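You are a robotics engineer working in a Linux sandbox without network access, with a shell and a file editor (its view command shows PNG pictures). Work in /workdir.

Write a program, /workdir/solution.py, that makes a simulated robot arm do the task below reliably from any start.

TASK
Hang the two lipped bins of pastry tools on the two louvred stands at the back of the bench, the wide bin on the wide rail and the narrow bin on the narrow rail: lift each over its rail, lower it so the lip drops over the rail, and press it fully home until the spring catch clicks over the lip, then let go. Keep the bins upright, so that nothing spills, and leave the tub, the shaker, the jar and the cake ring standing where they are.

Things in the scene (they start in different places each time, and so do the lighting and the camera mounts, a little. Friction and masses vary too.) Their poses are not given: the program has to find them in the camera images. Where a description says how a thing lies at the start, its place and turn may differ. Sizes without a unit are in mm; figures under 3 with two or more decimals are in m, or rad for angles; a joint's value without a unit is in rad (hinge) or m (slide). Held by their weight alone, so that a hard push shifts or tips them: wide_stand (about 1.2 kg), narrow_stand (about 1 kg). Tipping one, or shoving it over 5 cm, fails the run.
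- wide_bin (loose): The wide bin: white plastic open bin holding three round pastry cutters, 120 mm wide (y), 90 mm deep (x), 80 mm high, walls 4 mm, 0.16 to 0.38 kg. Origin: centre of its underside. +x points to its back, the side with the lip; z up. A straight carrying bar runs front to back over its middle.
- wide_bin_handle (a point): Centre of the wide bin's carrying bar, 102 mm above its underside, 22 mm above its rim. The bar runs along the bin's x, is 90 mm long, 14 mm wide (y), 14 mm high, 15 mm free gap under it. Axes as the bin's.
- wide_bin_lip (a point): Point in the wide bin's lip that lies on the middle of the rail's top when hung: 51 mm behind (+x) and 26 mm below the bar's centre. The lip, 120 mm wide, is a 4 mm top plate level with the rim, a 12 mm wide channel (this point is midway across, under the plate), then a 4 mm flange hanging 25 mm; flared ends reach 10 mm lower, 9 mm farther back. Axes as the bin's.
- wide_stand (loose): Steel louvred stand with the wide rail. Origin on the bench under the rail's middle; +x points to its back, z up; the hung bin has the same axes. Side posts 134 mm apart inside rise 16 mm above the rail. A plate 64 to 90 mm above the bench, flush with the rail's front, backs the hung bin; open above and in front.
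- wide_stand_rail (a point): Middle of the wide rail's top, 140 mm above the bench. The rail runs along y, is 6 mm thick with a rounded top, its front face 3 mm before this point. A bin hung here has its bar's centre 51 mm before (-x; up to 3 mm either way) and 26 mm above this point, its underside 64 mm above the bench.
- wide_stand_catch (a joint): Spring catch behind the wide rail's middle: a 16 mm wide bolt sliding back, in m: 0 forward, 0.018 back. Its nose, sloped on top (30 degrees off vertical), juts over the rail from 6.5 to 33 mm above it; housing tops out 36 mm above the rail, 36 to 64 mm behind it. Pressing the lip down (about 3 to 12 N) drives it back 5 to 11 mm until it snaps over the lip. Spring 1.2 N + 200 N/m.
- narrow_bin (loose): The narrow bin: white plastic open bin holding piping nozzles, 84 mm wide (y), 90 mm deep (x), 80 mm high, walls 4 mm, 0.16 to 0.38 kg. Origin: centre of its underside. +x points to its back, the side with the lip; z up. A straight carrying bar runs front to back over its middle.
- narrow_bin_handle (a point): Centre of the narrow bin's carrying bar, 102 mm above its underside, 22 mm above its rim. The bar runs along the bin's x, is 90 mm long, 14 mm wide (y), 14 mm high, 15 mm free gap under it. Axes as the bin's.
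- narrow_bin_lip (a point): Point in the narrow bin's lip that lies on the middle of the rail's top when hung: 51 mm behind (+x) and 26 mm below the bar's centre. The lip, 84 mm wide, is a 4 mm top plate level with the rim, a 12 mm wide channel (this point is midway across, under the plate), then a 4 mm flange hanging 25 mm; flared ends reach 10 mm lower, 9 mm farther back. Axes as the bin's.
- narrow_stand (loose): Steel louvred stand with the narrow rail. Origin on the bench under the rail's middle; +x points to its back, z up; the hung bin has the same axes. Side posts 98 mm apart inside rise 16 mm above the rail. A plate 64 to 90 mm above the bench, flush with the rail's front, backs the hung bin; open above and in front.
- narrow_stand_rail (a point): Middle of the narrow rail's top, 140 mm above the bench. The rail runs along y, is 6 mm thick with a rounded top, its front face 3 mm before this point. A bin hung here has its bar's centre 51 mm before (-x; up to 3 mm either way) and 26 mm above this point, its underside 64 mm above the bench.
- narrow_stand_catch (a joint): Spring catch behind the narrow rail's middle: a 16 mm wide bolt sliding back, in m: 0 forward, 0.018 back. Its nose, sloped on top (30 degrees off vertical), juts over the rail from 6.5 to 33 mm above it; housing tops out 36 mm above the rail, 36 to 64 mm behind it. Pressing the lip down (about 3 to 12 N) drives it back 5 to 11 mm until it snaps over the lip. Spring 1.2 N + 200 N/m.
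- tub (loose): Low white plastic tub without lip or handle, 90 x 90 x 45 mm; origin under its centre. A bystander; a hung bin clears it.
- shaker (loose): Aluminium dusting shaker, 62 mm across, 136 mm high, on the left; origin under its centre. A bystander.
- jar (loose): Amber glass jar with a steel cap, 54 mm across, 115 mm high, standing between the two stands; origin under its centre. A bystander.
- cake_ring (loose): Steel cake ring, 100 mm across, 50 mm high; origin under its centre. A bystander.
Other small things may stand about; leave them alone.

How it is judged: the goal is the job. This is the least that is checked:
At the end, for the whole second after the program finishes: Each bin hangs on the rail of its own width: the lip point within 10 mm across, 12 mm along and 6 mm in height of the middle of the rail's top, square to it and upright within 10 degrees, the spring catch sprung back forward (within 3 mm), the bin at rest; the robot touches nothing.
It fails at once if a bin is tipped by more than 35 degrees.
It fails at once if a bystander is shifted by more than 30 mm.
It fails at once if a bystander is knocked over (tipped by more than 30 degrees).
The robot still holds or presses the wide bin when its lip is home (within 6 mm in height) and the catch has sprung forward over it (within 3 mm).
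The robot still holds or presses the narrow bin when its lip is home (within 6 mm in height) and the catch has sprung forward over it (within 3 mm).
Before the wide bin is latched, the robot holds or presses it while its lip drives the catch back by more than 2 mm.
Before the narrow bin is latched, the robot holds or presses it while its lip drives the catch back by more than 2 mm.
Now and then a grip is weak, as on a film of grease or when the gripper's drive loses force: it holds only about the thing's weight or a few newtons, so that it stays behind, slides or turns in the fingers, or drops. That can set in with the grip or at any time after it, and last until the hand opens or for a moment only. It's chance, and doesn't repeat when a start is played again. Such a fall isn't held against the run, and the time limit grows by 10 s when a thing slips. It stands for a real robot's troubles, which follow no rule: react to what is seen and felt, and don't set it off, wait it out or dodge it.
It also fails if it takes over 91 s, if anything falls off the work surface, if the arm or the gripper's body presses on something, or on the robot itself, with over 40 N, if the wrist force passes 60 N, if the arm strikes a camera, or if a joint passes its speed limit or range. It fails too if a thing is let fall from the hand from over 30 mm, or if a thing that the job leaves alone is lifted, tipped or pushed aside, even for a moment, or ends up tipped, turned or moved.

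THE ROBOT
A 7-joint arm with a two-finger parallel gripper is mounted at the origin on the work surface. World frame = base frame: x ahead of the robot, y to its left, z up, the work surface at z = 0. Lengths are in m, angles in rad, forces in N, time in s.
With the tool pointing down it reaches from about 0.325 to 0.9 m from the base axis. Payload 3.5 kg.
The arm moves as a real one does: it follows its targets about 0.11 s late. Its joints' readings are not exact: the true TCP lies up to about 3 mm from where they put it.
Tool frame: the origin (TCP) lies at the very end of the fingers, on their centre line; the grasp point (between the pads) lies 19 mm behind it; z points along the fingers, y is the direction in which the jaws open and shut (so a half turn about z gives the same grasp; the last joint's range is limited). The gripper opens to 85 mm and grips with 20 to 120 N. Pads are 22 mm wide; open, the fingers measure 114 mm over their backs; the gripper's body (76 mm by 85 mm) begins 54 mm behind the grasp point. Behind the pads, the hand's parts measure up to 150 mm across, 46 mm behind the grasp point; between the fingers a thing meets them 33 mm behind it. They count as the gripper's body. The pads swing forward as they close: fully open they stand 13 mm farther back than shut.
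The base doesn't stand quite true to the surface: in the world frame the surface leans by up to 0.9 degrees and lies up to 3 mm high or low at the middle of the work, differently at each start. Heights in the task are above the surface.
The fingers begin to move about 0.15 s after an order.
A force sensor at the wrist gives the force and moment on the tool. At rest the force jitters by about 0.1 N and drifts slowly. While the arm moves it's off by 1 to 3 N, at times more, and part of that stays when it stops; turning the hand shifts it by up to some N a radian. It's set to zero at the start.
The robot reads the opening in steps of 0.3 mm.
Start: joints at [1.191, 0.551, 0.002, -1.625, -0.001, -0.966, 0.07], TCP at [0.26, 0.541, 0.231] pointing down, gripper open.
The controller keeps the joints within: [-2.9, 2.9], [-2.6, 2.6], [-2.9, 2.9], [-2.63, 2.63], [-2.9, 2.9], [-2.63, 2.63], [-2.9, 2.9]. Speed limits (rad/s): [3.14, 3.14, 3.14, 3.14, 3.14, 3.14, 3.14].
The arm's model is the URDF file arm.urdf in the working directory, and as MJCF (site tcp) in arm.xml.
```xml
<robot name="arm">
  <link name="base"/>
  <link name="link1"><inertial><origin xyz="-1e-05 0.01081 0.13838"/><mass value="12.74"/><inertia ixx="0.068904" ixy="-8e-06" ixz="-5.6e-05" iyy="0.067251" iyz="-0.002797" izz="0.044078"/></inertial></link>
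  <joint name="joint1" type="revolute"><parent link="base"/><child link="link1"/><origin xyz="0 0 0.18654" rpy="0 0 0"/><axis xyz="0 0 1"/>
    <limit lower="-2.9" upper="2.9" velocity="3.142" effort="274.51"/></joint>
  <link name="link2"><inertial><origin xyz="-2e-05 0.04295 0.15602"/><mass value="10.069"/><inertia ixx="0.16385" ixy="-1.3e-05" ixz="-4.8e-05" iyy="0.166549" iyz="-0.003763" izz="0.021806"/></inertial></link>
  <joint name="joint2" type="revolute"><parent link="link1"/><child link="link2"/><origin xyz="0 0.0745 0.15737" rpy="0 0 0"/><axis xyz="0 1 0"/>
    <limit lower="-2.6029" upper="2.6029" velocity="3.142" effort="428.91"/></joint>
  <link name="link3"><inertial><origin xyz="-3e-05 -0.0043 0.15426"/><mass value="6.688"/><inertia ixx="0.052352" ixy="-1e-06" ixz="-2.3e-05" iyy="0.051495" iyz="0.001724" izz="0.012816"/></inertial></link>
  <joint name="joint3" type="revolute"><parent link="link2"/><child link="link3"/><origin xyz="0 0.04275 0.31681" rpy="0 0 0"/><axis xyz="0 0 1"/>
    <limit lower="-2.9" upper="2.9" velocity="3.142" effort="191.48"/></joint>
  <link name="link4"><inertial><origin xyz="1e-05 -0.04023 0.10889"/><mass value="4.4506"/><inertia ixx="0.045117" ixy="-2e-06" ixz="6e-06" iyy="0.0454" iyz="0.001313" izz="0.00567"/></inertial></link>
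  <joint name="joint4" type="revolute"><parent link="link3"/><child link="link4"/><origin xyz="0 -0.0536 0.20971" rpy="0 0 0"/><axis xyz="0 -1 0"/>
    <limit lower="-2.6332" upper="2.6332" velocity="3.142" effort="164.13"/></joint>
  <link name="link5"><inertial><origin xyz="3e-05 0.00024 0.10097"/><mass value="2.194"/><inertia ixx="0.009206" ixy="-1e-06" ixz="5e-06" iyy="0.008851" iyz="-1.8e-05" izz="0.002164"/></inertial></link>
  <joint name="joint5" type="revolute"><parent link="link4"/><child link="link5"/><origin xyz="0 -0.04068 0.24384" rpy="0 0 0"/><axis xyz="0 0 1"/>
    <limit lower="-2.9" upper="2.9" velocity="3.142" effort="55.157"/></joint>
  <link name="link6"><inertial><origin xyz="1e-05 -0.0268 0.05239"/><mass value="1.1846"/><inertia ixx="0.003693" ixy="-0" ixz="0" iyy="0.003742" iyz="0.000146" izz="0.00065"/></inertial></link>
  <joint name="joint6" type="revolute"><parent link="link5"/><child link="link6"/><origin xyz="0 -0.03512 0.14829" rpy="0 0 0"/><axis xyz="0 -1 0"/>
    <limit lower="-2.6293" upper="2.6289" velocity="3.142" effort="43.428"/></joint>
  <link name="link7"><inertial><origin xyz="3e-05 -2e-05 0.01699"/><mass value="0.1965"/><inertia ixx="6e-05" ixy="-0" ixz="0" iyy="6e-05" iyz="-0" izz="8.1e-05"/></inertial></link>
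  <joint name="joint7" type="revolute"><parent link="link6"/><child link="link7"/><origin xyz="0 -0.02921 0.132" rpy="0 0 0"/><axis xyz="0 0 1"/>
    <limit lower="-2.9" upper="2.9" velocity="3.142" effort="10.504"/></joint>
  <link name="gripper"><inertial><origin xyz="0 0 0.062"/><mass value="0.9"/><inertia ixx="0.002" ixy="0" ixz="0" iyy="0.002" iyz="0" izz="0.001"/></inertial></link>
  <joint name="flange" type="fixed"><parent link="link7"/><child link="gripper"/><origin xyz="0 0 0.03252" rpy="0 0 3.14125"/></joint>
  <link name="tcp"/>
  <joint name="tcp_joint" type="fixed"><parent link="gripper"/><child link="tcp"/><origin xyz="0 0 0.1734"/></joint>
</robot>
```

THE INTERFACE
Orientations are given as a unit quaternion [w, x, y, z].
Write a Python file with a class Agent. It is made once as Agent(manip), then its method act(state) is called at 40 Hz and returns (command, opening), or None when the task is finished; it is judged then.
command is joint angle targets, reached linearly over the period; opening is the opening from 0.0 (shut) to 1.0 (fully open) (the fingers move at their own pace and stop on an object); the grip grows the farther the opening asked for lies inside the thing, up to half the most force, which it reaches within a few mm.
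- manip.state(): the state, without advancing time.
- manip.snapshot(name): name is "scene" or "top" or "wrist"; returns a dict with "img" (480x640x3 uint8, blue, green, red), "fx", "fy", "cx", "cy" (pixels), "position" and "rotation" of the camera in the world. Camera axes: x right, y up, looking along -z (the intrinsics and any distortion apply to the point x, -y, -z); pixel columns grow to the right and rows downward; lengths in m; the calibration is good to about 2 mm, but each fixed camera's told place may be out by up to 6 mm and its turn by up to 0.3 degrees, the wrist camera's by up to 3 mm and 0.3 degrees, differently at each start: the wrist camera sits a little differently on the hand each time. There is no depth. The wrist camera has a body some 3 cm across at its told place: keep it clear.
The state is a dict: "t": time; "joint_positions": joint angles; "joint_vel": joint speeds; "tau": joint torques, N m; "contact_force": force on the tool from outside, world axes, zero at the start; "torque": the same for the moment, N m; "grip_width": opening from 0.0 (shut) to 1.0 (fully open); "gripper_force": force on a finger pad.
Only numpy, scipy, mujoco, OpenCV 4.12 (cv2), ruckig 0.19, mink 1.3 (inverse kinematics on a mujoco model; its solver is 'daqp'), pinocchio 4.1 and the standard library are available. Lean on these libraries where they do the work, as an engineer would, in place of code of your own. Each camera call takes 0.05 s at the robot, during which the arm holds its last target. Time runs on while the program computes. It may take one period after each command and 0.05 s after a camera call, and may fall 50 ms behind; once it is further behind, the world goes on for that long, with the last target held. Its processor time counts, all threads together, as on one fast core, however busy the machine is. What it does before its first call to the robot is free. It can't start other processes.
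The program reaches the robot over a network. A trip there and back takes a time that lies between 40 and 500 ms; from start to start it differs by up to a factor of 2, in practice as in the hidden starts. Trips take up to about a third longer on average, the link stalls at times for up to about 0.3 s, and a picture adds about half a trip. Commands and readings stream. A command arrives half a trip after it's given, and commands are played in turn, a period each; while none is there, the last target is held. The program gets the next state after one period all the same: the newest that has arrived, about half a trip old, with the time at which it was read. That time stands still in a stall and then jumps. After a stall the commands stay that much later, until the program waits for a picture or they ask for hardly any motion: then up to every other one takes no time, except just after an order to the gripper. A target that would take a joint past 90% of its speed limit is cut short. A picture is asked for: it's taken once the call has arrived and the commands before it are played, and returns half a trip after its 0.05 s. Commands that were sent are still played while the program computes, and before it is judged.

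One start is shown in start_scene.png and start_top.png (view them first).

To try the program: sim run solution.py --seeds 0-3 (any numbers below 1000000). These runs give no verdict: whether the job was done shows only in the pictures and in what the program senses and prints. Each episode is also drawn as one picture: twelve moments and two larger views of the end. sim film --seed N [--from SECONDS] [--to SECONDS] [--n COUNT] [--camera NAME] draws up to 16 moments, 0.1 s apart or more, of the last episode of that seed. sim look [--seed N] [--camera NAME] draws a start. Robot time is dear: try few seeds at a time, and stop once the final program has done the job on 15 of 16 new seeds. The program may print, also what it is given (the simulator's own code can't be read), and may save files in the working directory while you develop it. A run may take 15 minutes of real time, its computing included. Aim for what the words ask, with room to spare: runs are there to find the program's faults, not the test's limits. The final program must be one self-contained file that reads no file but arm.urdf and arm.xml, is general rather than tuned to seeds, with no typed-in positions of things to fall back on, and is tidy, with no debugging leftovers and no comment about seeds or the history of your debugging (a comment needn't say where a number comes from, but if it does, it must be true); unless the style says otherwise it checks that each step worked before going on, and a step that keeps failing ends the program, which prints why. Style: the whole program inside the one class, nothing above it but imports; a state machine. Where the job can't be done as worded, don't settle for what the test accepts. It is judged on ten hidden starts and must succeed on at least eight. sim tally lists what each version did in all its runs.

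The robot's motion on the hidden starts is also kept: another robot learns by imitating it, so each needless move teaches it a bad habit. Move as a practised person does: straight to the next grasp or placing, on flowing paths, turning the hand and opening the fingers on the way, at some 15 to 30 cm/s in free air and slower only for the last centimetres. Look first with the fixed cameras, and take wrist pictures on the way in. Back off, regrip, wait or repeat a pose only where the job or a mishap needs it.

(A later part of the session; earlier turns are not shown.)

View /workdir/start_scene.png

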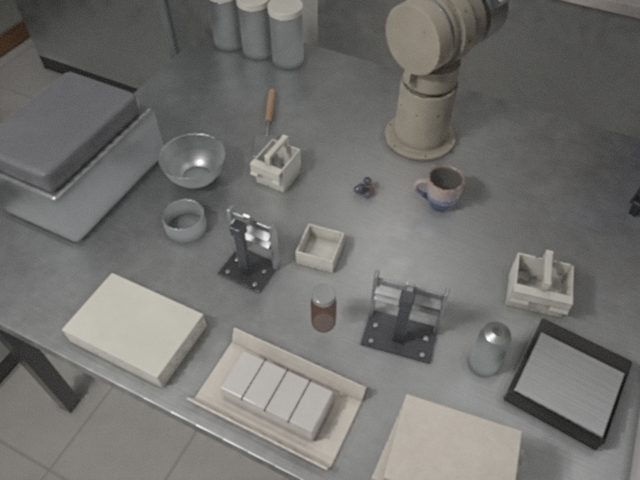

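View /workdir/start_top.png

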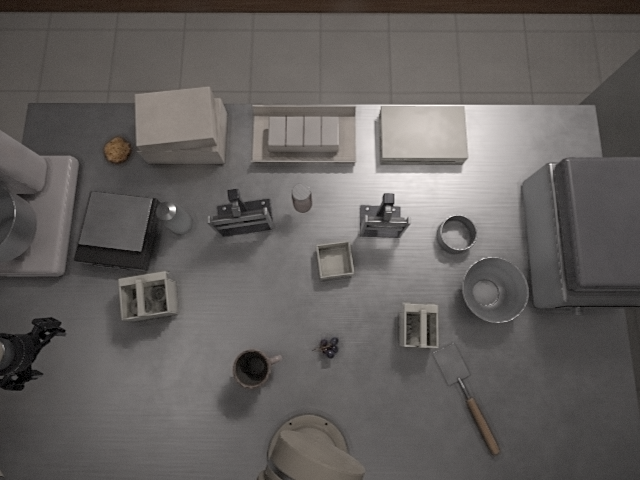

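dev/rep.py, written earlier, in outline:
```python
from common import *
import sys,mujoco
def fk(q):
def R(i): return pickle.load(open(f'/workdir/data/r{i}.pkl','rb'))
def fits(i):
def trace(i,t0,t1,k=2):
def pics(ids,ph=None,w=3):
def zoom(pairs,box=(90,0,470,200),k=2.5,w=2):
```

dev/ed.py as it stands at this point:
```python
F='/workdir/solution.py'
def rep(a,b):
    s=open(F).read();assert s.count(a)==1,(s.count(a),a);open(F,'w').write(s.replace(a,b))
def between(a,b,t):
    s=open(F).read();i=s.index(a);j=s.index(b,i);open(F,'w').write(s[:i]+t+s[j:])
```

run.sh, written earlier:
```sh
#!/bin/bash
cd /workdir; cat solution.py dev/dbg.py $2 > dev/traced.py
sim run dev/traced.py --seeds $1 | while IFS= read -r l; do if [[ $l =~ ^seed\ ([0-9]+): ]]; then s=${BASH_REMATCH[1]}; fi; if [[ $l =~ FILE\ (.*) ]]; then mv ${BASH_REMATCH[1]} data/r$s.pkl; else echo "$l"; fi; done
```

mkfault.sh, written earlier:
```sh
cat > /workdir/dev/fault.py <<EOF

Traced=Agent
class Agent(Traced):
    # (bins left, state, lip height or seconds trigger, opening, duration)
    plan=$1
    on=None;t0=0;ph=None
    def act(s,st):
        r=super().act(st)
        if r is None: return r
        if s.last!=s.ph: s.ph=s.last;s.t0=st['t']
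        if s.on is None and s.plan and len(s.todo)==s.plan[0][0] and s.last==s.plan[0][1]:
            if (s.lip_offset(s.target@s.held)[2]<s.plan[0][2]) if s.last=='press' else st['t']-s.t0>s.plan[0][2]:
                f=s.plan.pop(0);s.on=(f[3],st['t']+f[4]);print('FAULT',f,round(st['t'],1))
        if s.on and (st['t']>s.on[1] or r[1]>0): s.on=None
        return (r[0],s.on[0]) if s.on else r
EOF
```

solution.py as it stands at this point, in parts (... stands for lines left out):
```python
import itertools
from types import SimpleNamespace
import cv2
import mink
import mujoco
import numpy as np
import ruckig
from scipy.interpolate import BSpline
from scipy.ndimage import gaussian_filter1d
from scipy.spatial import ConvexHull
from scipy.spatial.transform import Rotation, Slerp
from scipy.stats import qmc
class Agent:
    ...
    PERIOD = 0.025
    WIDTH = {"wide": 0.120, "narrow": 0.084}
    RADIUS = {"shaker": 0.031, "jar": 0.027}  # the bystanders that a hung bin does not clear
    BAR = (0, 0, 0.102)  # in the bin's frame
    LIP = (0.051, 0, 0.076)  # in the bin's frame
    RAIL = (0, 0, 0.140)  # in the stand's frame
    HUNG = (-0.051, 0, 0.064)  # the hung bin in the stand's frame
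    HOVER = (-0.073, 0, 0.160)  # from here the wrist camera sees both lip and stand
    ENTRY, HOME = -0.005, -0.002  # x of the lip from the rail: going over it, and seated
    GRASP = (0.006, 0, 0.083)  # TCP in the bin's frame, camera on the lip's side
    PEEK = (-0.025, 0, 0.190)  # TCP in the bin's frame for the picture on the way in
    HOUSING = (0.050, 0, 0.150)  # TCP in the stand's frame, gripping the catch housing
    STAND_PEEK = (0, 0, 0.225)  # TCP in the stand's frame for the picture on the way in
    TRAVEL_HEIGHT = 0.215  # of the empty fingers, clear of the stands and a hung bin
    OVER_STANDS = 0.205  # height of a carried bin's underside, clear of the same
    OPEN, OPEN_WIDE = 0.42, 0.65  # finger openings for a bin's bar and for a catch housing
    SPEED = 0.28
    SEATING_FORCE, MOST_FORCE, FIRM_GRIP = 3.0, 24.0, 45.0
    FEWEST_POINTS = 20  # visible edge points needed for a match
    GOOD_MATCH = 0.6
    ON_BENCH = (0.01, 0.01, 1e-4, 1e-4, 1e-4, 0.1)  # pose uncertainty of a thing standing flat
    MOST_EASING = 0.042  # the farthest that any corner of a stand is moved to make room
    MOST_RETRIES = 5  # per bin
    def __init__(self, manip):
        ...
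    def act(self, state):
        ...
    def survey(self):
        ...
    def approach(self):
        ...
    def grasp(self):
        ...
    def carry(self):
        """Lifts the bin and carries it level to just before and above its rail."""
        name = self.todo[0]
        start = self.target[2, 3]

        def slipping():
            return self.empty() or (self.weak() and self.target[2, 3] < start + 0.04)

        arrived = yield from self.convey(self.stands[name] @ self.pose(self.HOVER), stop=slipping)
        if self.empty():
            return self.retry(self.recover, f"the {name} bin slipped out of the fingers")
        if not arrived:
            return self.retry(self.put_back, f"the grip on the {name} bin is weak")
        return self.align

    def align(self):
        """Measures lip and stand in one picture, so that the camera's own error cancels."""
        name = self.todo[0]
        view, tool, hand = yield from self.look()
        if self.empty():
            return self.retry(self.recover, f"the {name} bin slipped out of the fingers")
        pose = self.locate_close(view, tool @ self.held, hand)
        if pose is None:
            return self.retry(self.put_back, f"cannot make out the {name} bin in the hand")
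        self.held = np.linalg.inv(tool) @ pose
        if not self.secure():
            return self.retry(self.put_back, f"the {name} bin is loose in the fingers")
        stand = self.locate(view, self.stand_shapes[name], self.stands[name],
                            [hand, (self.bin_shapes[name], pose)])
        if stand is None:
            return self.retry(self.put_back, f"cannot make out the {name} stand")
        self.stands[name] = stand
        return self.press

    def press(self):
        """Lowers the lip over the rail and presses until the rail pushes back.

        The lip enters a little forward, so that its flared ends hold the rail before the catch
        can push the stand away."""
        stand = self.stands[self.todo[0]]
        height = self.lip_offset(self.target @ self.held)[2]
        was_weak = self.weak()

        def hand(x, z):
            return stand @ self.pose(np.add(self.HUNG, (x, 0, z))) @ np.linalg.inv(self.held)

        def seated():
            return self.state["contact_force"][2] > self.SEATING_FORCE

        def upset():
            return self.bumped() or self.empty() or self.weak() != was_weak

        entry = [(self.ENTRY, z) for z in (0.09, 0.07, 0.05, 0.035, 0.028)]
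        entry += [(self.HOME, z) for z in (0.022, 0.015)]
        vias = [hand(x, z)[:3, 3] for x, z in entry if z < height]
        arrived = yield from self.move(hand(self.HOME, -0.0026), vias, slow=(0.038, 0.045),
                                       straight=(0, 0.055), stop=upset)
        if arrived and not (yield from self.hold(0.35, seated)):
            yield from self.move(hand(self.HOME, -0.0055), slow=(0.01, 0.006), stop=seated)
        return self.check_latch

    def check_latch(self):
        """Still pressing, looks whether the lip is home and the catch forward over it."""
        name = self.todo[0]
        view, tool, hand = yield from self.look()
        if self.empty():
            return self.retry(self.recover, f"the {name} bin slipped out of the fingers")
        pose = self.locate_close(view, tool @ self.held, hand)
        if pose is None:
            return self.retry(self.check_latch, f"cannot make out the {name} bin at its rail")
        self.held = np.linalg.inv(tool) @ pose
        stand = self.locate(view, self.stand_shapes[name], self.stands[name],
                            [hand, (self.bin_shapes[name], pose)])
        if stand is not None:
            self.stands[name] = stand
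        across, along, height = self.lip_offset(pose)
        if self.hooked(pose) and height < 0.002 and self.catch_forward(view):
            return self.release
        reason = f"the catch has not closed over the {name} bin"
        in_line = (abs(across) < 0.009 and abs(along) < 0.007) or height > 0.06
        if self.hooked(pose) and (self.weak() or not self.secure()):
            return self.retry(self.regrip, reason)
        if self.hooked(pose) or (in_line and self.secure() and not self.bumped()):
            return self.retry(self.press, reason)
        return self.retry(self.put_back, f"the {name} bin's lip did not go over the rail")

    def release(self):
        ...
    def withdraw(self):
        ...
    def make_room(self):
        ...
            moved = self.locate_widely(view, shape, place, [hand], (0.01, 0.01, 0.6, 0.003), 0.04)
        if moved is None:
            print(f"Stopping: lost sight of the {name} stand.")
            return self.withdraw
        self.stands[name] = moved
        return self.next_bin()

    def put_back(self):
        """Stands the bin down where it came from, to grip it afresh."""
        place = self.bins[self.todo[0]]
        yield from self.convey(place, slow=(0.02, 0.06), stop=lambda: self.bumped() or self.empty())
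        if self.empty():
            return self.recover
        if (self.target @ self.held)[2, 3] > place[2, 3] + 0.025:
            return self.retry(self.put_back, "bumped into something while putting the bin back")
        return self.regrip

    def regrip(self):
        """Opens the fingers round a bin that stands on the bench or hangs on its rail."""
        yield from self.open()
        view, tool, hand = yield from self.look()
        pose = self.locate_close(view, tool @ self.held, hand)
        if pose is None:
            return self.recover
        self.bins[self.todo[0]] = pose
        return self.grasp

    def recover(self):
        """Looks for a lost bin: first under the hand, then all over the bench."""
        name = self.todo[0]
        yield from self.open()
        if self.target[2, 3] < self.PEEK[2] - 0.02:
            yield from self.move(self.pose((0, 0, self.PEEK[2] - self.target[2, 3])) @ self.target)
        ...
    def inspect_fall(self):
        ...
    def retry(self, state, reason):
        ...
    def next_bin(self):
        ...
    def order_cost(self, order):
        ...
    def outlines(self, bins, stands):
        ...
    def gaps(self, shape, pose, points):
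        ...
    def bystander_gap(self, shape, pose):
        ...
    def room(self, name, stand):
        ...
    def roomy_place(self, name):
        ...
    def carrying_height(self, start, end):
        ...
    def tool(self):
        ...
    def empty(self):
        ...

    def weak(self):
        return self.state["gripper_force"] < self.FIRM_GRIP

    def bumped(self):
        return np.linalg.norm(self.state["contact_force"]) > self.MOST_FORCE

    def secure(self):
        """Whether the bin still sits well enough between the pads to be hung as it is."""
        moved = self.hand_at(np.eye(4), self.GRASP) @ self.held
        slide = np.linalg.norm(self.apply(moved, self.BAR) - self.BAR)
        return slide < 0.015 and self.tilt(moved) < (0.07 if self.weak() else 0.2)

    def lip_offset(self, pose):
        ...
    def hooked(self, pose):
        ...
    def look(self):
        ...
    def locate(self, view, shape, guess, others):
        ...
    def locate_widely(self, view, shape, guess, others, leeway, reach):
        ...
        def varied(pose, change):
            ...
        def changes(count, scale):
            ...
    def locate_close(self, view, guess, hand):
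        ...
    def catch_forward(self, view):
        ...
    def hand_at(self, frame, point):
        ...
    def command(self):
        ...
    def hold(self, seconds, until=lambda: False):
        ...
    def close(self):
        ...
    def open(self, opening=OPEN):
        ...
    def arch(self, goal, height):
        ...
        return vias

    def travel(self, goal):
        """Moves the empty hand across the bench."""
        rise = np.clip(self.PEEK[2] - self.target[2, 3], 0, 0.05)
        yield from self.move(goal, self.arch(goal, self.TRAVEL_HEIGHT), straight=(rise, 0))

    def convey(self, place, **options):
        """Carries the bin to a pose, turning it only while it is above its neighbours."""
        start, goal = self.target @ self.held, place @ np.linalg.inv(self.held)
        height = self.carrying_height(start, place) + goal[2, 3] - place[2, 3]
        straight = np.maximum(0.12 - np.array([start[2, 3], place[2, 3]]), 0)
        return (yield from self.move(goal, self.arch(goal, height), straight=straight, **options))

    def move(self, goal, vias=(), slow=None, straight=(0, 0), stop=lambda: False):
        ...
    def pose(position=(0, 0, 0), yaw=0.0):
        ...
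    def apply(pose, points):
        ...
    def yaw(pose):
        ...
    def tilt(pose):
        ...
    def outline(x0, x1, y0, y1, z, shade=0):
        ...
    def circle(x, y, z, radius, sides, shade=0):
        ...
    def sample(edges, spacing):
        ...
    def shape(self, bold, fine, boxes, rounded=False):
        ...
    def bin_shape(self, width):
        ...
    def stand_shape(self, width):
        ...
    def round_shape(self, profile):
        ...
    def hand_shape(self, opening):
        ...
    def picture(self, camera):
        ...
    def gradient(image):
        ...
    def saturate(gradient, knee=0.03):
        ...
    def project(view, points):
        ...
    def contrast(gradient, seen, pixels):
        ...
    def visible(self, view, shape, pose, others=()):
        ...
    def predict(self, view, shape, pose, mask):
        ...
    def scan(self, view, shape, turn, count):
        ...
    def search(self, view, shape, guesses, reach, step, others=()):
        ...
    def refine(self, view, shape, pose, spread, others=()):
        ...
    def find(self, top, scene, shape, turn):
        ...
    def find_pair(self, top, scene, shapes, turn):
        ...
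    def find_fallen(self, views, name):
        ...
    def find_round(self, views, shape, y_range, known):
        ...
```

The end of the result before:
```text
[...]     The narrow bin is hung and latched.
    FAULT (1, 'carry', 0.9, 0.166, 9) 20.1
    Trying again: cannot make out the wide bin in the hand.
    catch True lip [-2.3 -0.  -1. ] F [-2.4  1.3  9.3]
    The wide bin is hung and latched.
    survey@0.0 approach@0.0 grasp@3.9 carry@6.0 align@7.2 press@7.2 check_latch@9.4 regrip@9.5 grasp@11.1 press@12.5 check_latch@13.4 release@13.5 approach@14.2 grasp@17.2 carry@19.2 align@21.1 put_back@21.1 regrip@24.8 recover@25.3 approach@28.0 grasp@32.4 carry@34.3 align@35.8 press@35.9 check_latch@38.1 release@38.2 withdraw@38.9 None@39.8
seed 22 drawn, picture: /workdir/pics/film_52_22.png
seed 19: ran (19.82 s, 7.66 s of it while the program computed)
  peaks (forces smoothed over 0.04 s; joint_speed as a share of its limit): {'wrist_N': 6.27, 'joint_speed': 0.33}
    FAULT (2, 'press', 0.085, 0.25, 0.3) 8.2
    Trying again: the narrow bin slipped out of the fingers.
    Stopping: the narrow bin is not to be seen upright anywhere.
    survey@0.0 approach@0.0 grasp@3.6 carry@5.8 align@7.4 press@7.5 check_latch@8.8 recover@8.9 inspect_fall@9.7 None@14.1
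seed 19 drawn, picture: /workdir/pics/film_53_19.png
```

```bash
cd /workdir/dev; python -c "
from rep import *
trace(22,20,25.5,10)
pics([22,19],('regrip','recover','align','inspect_fall'))
im=cv2.imread('../pics/a.png');cv2.imwrite('../pics/a.png',cv2.resize(im,None,fx=.7,fy=.7,interpolation=cv2.INTER_AREA))"
```

View /workdir/pics/a.png

```text
20.06 carry [ 469.1 -357.7  238.9] [ 455.3 -382.7  162.9] [ 0.9  0.2 -5.4] [-0.3  0.1  0.1] 0.152 59.2
20.29 carry [ 501.3 -297.0  243.0] [ 459.8 -375.9  224.9] [-1.7 -1.8 -1.0] [-1.3  0.7  0.1] 0.152 59.3
20.53 carry [ 534.1 -235.1  243.0] [ 484.6 -329.8  244.6] [ 0.3  1.6 -0.8] [-0.1  0.0  0.1] 0.164 3.0
20.71 carry [ 559.7 -186.9  243.0] [ 507.1 -286.0  244.8] [-0.2  0.8 -0.8] [0.2 0.2 0.0] 0.168 0.0
21.06 align [ 563.6 -179.6  243.0] [ 551.2 -202.5  245.0] [ 1.1  0.5 -1.6] [ 0.7 -0.1 -0.0] 0.168 0.0
22.70 put_back [ 560.5 -185.6  243.0] [ 563.6 -179.6  243.0] [-0.3  0.2 -0.0] [0.0 0.1 0.1] 0.168 0.0
22.84 put_back [ 536.0 -231.6  243.0] [ 563.6 -179.8  243.0] [-0.1  0.3  0.3] [0.5 0.1 0.0] 0.168 0.0
23.20 put_back [ 503.2 -293.4  243.0] [ 551.9 -202.3  242.9] [ 0.7  3.6 -1.0] [ 2.4 -1.1  0.1] 0.168 0.0
23.44 put_back [ 470.8 -354.5  239.9] [ 521.6 -259.2  243.1] [-0.6  0.4  0.7] [0.1 0.1 0.1] 0.168 0.0
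23.70 put_back [ 456.6 -381.2  195.4] [ 487.5 -323.3  243.4] [-0.5 -0.5 -0.3] [ 0.2  0.1 -0.0] 0.168 0.0
23.94 put_back [ 455.6 -383.2  135.1] [ 462.0 -373.8  228.6] [ 0.6 -3.0  2.7] [-0.8  0.4  0.0] 0.168 0.0
24.19 put_back [ 455.5 -383.3  105.4] [ 455.7 -382.9  164.9] [-0.2 -0.4 -0.1] [0.0 0.3 0.1] 0.168 0.0
24.41 put_back [ 455.5 -383.3   89.9] [ 455.3 -382.7  121.6] [-1.1 -0.5 -0.0] [0.1 0.1 0.1] 0.168 0.0
24.68 put_back [ 455.5 -383.3   83.7] [ 456.1 -383.6   99.3] [-0.5 -0.7  0.5] [0.1 0.1 0.2] 0.168 0.0
24.95 regrip [ 455.5 -383.3   83.6] [ 455.6 -383.3   85.5] [ 0.0  0.2 -0.4] [0.1 0.2 0.1] 0.168 0.0
25.20 regrip [ 455.5 -383.3   83.6] [ 455.7 -383.6   83.9] [-0.3  0.3  0.1] [0.1 0.1 0.1] 0.196 0.0
```

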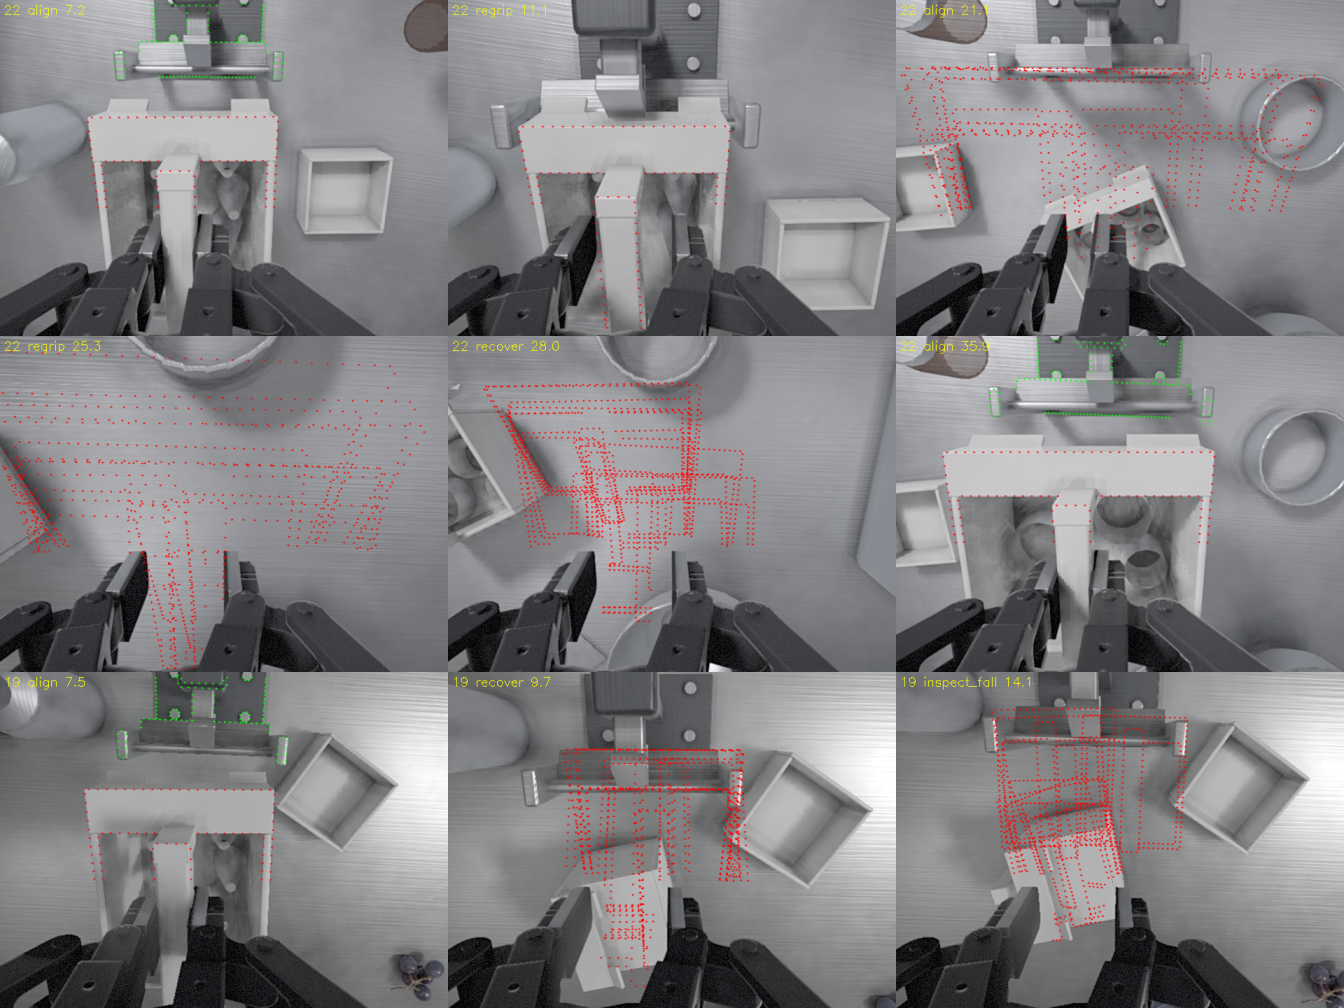

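```bash
cd /workdir/dev; export OMP_NUM_THREADS=1
python - <<'E'
from ed import *
between("    def put_back","    def regrip",'''    def put_back(self):
        """Takes the bin back to just above where it came from, to grip it afresh."""
        above = self.pose((0, 0, 0.035)) @ self.bins[self.todo[0]]
        arrived = yield from self.convey(above, stop=lambda: self.bumped() or self.empty())
        if self.empty():
            return self.recover
        if not arrived:
            return self.retry(self.put_back, "bumped into something while putting the bin back")
        return self.set_down

    def set_down(self):
        """Stands the bin down, after a look at how far it has slid; by feel if that is unclear."""
        view, tool, hand = yield from self.look()
        pose = self.measure_grip(view, tool, hand)
        if self.lost(pose):
            return self.recover
        goal = self.bins[self.todo[0]] @ np.linalg.inv(self.held)
        yield from self.move(goal, slow=(0.04, 0.007 if pose is None else 0.06), stop=self.seated)
        return self.regrip

''')
rep('''self.retry(self.put_back, f"the grip on the''','''self.retry(self.set_down, f"the grip on the''')
s=open(F).read()
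old='''        if self.empty():
            return self.retry(self.recover, f"the {name} bin slipped out of the fingers")
        pose = self.locate_close(view, tool @ self.held, hand)
'''
assert s.count(old)==2
s=s.replace(old,'''        pose = self.measure_grip(view, tool, hand)
        if self.lost(pose):
            return self.retry(self.recover, f"the {name} bin slipped out of the fingers")
''').replace("        self.held = np.linalg.inv(tool) @ pose\n","");open(F,'w').write(s)
rep("    def secure(self)",'''    def seated(self):
        return self.state["contact_force"][2] > self.SEATING_FORCE

    def measure_grip(self, view, tool, hand):
        """Updates where the bin sits in the hand. Returns its pose, or None if it is not seen."""
        pose = None if self.empty() else self.locate_close(view, tool @ self.held, hand)
        if pose is not None:
            self.held = np.linalg.inv(tool) @ pose
        return pose

    def lost(self, pose):
        """Whether the bin is neither seen nor felt in the hand."""
        return pose is None and (self.empty() or self.state["gripper_force"] < 0.5)

    def secure(self)''')
between("        def seated():","        entry = [","""        def upset():
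            # A grip that firms up after slipping holds the bin somewhere else than measured.
            nonlocal was_weak
            was_weak = was_weak or self.weak()
            return self.bumped() or self.empty() or (was_weak and not self.weak())

""")
rep("self.hold(0.35, seated)","self.hold(0.35, self.seated)");rep("stop=seated)","stop=self.seated)")
rep("(self.weak() or not self.secure())","not self.secure()")
rep("def convey(self, place, **options)","def convey(self, place, stop)");rep("straight=straight, **options","straight=straight, stop=stop")
E
f(){ bash mkfault.sh "$2"; ./run.sh $1 dev/fault.py | grep -v -e printed -e "1 run"; }
f 21 "[(2,'carry',0.0,.2,.6),(1,'press',.028,.25,.3)]"
f 19 "[(2,'carry',0.,.163,9),(1,'carry',.5,.1645,9)]"; sed -n 1,345p ../solution.py; awk 'length>100' ../solution.py
```

```text
seed 21: ran (65.7 s, 14.75 s of it while the program computed)
  peaks (forces smoothed over 0.04 s; joint_speed as a share of its limit): {'wrist_N': 54.66, 'joint_speed': 0.9}
    FAULT (2, 'carry', 0.0, 0.2, 0.6) 7.9
    Trying again: the grip on the wide bin is weak.
    catch True lip [-2.7 -1.  -0.6] F [-1.7  1.3  7.7]
    The wide bin is hung and latched.
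    FAULT (1, 'press', 0.028, 0.25, 0.3) 25.2
    Trying again: the catch has not closed over the narrow bin.
    Trying again: the narrow bin's lip did not go over the rail.
    Trying again: the narrow bin is loose in the fingers.
    Trying again: cannot make out the narrow stand.
    Trying again: cannot make out the narrow stand.
    Stopping: the narrow bin is loose in the fingers.
    survey@0.0 approach@0.0 grasp@5.9 carry@7.9 set_down@8.5 recover@8.6 grasp@11.2 carry@13.2 align@15.1 press@15.2 check_latch@17.5 release@17.6 approach@18.4 grasp@19.9 carry@22.0 align@23.8 press@23.9 check_latch@26.0 regrip@26.1 grasp@27.9 press@30.3 check_latch@32.4 put_back@32.4 set_down@33.5 regrip@35.9 grasp@36.3 carry@39.2 align@40.1 put_back@40.2 set_down@42.2 regrip@44.5 grasp@44.9 carry@46.6 align@47.4 put_back@47.5 set_down@49.5 regrip@51.8 grasp@52.2 carry@53.9 align@54.8 put_back@54.9 set_down@57.1 regrip@59.4 grasp@59.9 carry@61.5 align@62.4 None@62.5
seed 21 drawn, picture: /workdir/pics/film_54_21.png
seed 19: ran (40.6 s, 6.86 s of it while the program computed)
  peaks (forces smoothed over 0.04 s; joint_speed as a share of its limit): {'wrist_N': 7.22, 'joint_speed': 0.33}
    FAULT (2, 'carry', 0.0, 0.163, 9) 5.8
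    Trying again: the grip on the narrow bin is weak.
    catch True lip [-2.3 -0.1 -0.2] F [-1.4 -0.5  5.8]
    The narrow bin is hung and latched.
    FAULT (1, 'carry', 0.5, 0.1645, 9) 20.7
    Trying again: the wide bin slipped out of the fingers.
    catch True lip [-1.3 -0.6 -0.1] F [-2.2  0.6  6.7]
    The wide bin is hung and latched.
    survey@0.0 approach@0.0 grasp@3.6 carry@5.8 set_down@6.3 regrip@8.1 grasp@8.6 carry@9.9 align@11.6 press@11.6 check_latch@14.1 release@14.2 approach@15.0 grasp@18.0 carry@20.2 align@22.3 recover@22.4 approach@24.3 grasp@30.1 carry@32.1 align@34.3 press@34.4 check_latch@36.9 release@37.0 withdraw@37.8 None@38.7
seed 19 drawn, picture: /workdir/pics/film_55_19.png
import itertools
from types import SimpleNamespace

import cv2
import mink
import mujoco
import numpy as np
import ruckig
from scipy.interpolate import BSpline
from scipy.ndimage import gaussian_filter1d
from scipy.spatial import ConvexHull
from scipy.spatial.transform import Rotation, Slerp
from scipy.stats import qmc


class Agent:
    """Hangs the two lipped bins on their stands.

    A state machine: each state is a generator that yields commands and returns the next state.
    """

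    PERIOD = 0.025
    WIDTH = {"wide": 0.120, "narrow": 0.084}
    RADIUS = {"shaker": 0.031, "jar": 0.027}  # the bystanders that a hung bin does not clear
    BAR = (0, 0, 0.102)  # in the bin's frame
    LIP = (0.051, 0, 0.076)  # in the bin's frame
    RAIL = (0, 0, 0.140)  # in the stand's frame
    HUNG = (-0.051, 0, 0.064)  # the hung bin in the stand's frame
    HOVER = (-0.073, 0, 0.160)  # from here the wrist camera sees both lip and stand
    ENTRY, HOME = -0.005, -0.002  # x of the lip from the rail: going over it, and seated
    GRASP = (0.006, 0, 0.083)  # TCP in the bin's frame, camera on the lip's side
    PEEK = (-0.025, 0, 0.190)  # TCP in the bin's frame for the picture on the way in
    HOUSING = (0.050, 0, 0.150)  # TCP in the stand's frame, gripping the catch housing
    STAND_PEEK = (0, 0, 0.225)  # TCP in the stand's frame for the picture on the way in
    TRAVEL_HEIGHT = 0.215  # of the empty fingers, clear of the stands and a hung bin
    OVER_STANDS = 0.205  # height of a carried bin's underside, clear of the same
    OPEN, OPEN_WIDE = 0.42, 0.65  # finger openings for a bin's bar and for a catch housing
    SPEED = 0.28
    SEATING_FORCE, MOST_FORCE, FIRM_GRIP = 3.0, 24.0, 45.0
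    FEWEST_POINTS = 20  # visible edge points needed for a match
    GOOD_MATCH = 0.6
    ON_BENCH = (0.01, 0.01, 1e-4, 1e-4, 1e-4, 0.1)  # pose uncertainty of a thing standing flat
    MOST_EASING = 0.042  # the farthest that any corner of a stand is moved to make room
    MOST_RETRIES = 5  # per bin

    def __init__(self, manip):
        cv2.setNumThreads(1)
        self.manip = manip
        model = mujoco.MjModel.from_xml_path("arm.xml")
        self.commanded, self.measured = mink.Configuration(model), mink.Configuration(model)
        self.reach = mink.FrameTask("tcp", "site", position_cost=1.0, orientation_cost=0.5)
        self.elbow = mink.PostureTask(model, cost=[0, 0, 0.05, 0, 0, 0, 0])
        self.limits = [mink.ConfigurationLimit(model)]
        self.bin_shapes = {name: self.bin_shape(w) for name, w in self.WIDTH.items()}
        self.stand_shapes = {name: self.stand_shape(w) for name, w in self.WIDTH.items()}
        self.round_shapes = {"shaker": self.round_shape([(31, 0), (31, 115), (20, 131)]),
                             "jar": self.round_shape([(27, 0), (27, 115)])}
        self.nose_shape = self.shape([], [((x, -6, z), (x, 6, z), 0) for x, z in
                                          ((1.5, 146.5), (15, 173), (20.4, 171))], [])
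        self.bins, self.stands, self.rounds = {}, {}, {}  # poses by name
        self.todo = []  # bins still to hang, the current one first
        self.eased = set()  # stands that have been eased aside
        self.tries = 0
        self.state = None
        self.target = None  # commanded tool pose
        self.opening = 1.0
        self.mount = None  # wrist camera in the tool frame
        self.held = None  # gripped bin in the tool frame
        self.halted = None  # tool pose at which a mishap last cut a move short
        self.running = self.survey()

    def act(self, state):
        self.state = state
        while self.running is not None:
            try:
                return next(self.running)
            except StopIteration as ended:
                self.running = ended.value() if ended.value else None
        return None

    # ------------------------------------------------------------------ states: the job

    def survey(self):
        """Finds everything with the fixed cameras and chooses which bin goes first."""
        self.commanded.update(np.array(self.state["joint_positions"]))
        self.elbow.set_target_from_configuration(self.commanded)
        self.target = self.tool()
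        yield self.command()
        top, scene, wrist = map(self.picture, ("top", "scene", "wrist"))
        self.mount = np.linalg.inv(self.tool()) @ wrist.pose
        self.bins = self.find_pair(top, scene, self.bin_shapes, turn=1.2)
        self.stands = self.find_pair(top, scene, self.stand_shapes, turn=0.56)
        if not (self.bins and self.stands):
            return self.retry(self.survey, "cannot find both bins and both stands")
        known = [(self.bin_shapes[name], self.bins[name]) for name in self.WIDTH]
        known += [(self.stand_shapes[name], self.stands[name]) for name in self.WIDTH]
        right, left = sorted(stand[1, 3] for stand in self.stands.values())
        for name, y_range in (("shaker", (0.1, 0.55)), ("jar", (right, left + 0.04))):
            self.rounds[name] = self.find_round((top, scene), self.round_shapes[name], y_range,
                                                known)
        self.todo = list(min(itertools.permutations(self.WIDTH), key=self.order_cost))
        return self.next_bin()

    def approach(self):
        """Moves over the bin, opening the fingers on the way, and measures it from close by."""
        name = self.todo[0]
        self.opening = self.OPEN
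        yield from self.travel(self.hand_at(self.bins[name], self.PEEK))
        view, _, hand = yield from self.look()
        pose = self.locate(view, self.bin_shapes[name], self.bins[name], [hand])
        if pose is None:
            return self.retry(self.recover, f"the {name} bin is not where it was seen")
        self.bins[name] = pose
        return self.grasp

    def grasp(self):
        name = self.todo[0]
        pose = self.bins[name]
        goal = self.hand_at(pose, self.GRASP)
        drop = max(self.target[2, 3] - goal[2, 3], 0)
        arrived = yield from self.move(goal, [goal[:3, 3] + 0.55 * drop * pose[:3, 2]],
                                       slow=(0.01, 0.08), straight=(0, 0.03), stop=self.bumped)
        if arrived:
            yield from self.close()
        if not 0.1 < self.state["grip_width"] < 0.22:
            return self.retry(self.recover, f"missed the {name} bin's bar")
        self.held = np.linalg.inv(goal) @ pose
        if self.weak():
            return self.retry(self.regrip, f"the grip on the {name} bin is weak")
        return self.press if self.hooked(pose) else self.carry

    def carry(self):
        """Lifts the bin and carries it level to just before and above its rail."""
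        name = self.todo[0]
        start = self.target[2, 3]

        def slipping():
            return self.empty() or (self.weak() and self.target[2, 3] < start + 0.04)

        arrived = yield from self.convey(self.stands[name] @ self.pose(self.HOVER), stop=slipping)
        if self.empty():
            return self.retry(self.recover, f"the {name} bin slipped out of the fingers")
        if not arrived:
            return self.retry(self.set_down, f"the grip on the {name} bin is weak")
        return self.align

    def align(self):
        """Measures lip and stand in one picture, so that the camera's own error cancels."""
        name = self.todo[0]
        view, tool, hand = yield from self.look()
        pose = self.measure_grip(view, tool, hand)
        if self.lost(pose):
            return self.retry(self.recover, f"the {name} bin slipped out of the fingers")
        if pose is None:
            return self.retry(self.put_back, f"cannot make out the {name} bin in the hand")
        if not self.secure():
            return self.retry(self.put_back, f"the {name} bin is loose in the fingers")
        stand = self.locate(view, self.stand_shapes[name], self.stands[name],
                            [hand, (self.bin_shapes[name], pose)])
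        if stand is None:
            return self.retry(self.put_back, f"cannot make out the {name} stand")
        self.stands[name] = stand
        return self.press

    def press(self):
        """Lowers the lip over the rail and presses until the rail pushes back.

        The lip enters a little forward, so that its flared ends hold the rail before the catch
        can push the stand away."""
        stand = self.stands[self.todo[0]]
        height = self.lip_offset(self.target @ self.held)[2]
        was_weak = self.weak()

        def hand(x, z):
            return stand @ self.pose(np.add(self.HUNG, (x, 0, z))) @ np.linalg.inv(self.held)

        def upset():
            # A grip that firms up after slipping holds the bin somewhere else than measured.
            nonlocal was_weak
            was_weak = was_weak or self.weak()
            return self.bumped() or self.empty() or (was_weak and not self.weak())

        entry = [(self.ENTRY, z) for z in (0.09, 0.07, 0.05, 0.035, 0.028)]
        entry += [(self.HOME, z) for z in (0.022, 0.015)]
        vias = [hand(x, z)[:3, 3] for x, z in entry if z < height]
        arrived = yield from self.move(hand(self.HOME, -0.0026), vias, slow=(0.038, 0.045),
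                                       straight=(0, 0.055), stop=upset)
        if arrived and not (yield from self.hold(0.35, self.seated)):
            yield from self.move(hand(self.HOME, -0.0055), slow=(0.01, 0.006), stop=self.seated)
        return self.check_latch

    def check_latch(self):
        """Still pressing, looks whether the lip is home and the catch forward over it."""
        name = self.todo[0]
        view, tool, hand = yield from self.look()
        pose = self.measure_grip(view, tool, hand)
        if self.lost(pose):
            return self.retry(self.recover, f"the {name} bin slipped out of the fingers")
        if pose is None:
            return self.retry(self.check_latch, f"cannot make out the {name} bin at its rail")
        stand = self.locate(view, self.stand_shapes[name], self.stands[name],
                            [hand, (self.bin_shapes[name], pose)])
        if stand is not None:
            self.stands[name] = stand
        across, along, height = self.lip_offset(pose)
        if self.hooked(pose) and height < 0.002 and self.catch_forward(view):
            return self.release
        reason = f"the catch has not closed over the {name} bin"
        in_line = (abs(across) < 0.009 and abs(along) < 0.007) or height > 0.06
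        if self.hooked(pose) and not self.secure():
            return self.retry(self.regrip, reason)
        if self.hooked(pose) or (in_line and self.secure() and not self.bumped()):
            return self.retry(self.press, reason)
        return self.retry(self.put_back, f"the {name} bin's lip did not go over the rail")

    def release(self):
        if not (yield from self.open()):
            return self.retry(self.release, "the fingers do not open")
        name = self.todo.pop(0)
        self.bins[name] = self.stands[name] @ self.pose(self.HUNG)
        self.tries, self.halted = 0, None
        print(f"The {name} bin is hung and latched.")
        return self.next_bin()

    def withdraw(self):
        """Lifts the open hand clear of the last bin."""
        if self.target[2, 3] < self.TRAVEL_HEIGHT - 0.01:
            rise = self.TRAVEL_HEIGHT - self.target[2, 3]
            yield from self.move(self.pose((0, 0, rise)) @ self.target)
            yield from self.hold(0.1)

    # ------------------------------------------------------------------ states: mishaps

    def make_room(self):
        """Eases the stand aside by its catch housing if something stands where the bin must go."""
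        name = self.todo[0]
        shape = self.stand_shapes[name]
        self.opening = self.OPEN_WIDE
        yield from self.travel(self.hand_at(self.stands[name], self.STAND_PEEK))
        view, _, hand = yield from self.look()
        stand = self.locate(view, shape, self.stands[name], [hand])
        if stand is None:
            return self.retry(self.make_room, f"cannot make out the {name} stand")
        correction = self.pose(stand[:3, 3] - self.stands[name][:3, 3])
        self.rounds = {key: correction @ pose for key, pose in self.rounds.items()}
        self.stands[name] = stand
        place = self.roomy_place(name)
        self.eased.add(name)
        if place is None:
            return self.next_bin()
        print(f"Something stands where the {name} bin must hang: easing its stand aside.")
        grip, goal = self.hand_at(stand, self.HOUSING), self.hand_at(place, self.HOUSING)
        vias = [grip[:3, 3] + (0, 0, rise) for rise in (0.07, 0.04)]
        if (yield from self.move(grip, vias, slow=(0.01, 0.08), stop=self.bumped)):
            yield from self.close()
            vias = [end[:3, 3] + (0, 0, 0.005) for end in (grip, grip, goal, goal)]
            yield from self.move(goal, vias, slow=(0.1, 0.03), straight=(0.005, 0.005),
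                                 stop=self.bumped)
            yield from self.hold(0.1)
            yield from self.open(self.OPEN_WIDE)
        view, _, hand = yield from self.look()
        moved = self.locate(view, shape, place, [hand])
        if moved is None:
            moved = self.locate_widely(view, shape, place, [hand], (0.01, 0.01, 0.6, 0.003), 0.04)
        if moved is None:
            print(f"Stopping: lost sight of the {name} stand.")
            return self.withdraw
        self.stands[name] = moved
        return self.next_bin()

    def put_back(self):
        """Takes the bin back to just above where it came from, to grip it afresh."""
        above = self.pose((0, 0, 0.035)) @ self.bins[self.todo[0]]
        arrived = yield from self.convey(above, stop=lambda: self.bumped() or self.empty())
        if self.empty():
            return self.recover
        if not arrived:
            return self.retry(self.put_back, "bumped into something while putting the bin back")
        return self.set_down

    def set_down(self):
        """Stands the bin down, after a look at how far it has slid; by feel if that is unclear."""
        view, tool, hand = yield from self.look()
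        pose = self.measure_grip(view, tool, hand)
        if self.lost(pose):
            return self.recover
        goal = self.bins[self.todo[0]] @ np.linalg.inv(self.held)
        yield from self.move(goal, slow=(0.04, 0.007 if pose is None else 0.06), stop=self.seated)
        return self.regrip

    def regrip(self):
        """Opens the fingers round a bin that stands on the bench or hangs on its rail."""
        yield from self.open()
        view, tool, hand = yield from self.look()
        pose = self.locate_close(view, tool @ self.held, hand)
        if pose is None:
            return self.recover
        self.bins[self.todo[0]] = pose
        return self.grasp

    def recover(self):
        """Looks for a lost bin: first under the hand, then all over the bench."""
        name = self.todo[0]
        yield from self.open()
        if self.target[2, 3] < self.PEEK[2] - 0.02:
            yield from self.move(self.pose((0, 0, self.PEEK[2] - self.target[2, 3])) @ self.target)
        wrist, tool, hand = yield from self.look()
        for guess in (self.bins[name], self.stands[name] @ self.pose(self.HUNG)):
            if np.linalg.norm(guess[:2, 3] - tool[:2, 3]) < 0.04:
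                pose = self.locate_close(wrist, guess, hand)
                if pose is not None:
                    self.bins[name] = pose
                    return self.grasp
        views = [(wrist, [hand]), (self.picture("scene"), []), (self.picture("top"), [])]
        pose = self.find_fallen(views, name)
        if pose is None:
            return self.inspect_fall
        self.bins[name] = pose
        return self.approach

    def inspect_fall(self):
        """Looks from above where the bin was lost, in case it has landed aslant on something."""
        name = self.todo[0]
        guess = self.bins[name]
        if self.halted is not None:
            guess = self.pose((*self.halted[:2, 3], 0.02), self.yaw(self.halted))
        yield from self.travel(self.hand_at(guess, self.PEEK))
        view, _, hand = yield from self.look()
        pose = self.locate_widely(view, self.bin_shapes[name], guess, [hand],
                                  (0.4, 0.4, 0.4, 0.025), 0.04)
        if pose is None:
            print(f"Stopping: the {name} bin is not to be seen upright anywhere.")
            return None
        self.bins[name] = pose
        return self.grasp

    def retry(self, state, reason):
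        """The state that deals with a failed step, or None once steps have failed too often."""
        self.tries += 1
        if self.tries > self.MOST_RETRIES:
            print(f"Stopping: {reason}.")
            return None
        print(f"Trying again: {reason}.")
        return state

        shape, entering = self.bin_shapes[name], stand @ self.pose((self.HUNG[0] + self.ENTRY, 0, 0))
        """Control points of a path that rises to the height, crosses, and comes down on the goal."""
        """Marks the edge points in view that neither the shape nor the (shape, pose) others hide."""
```

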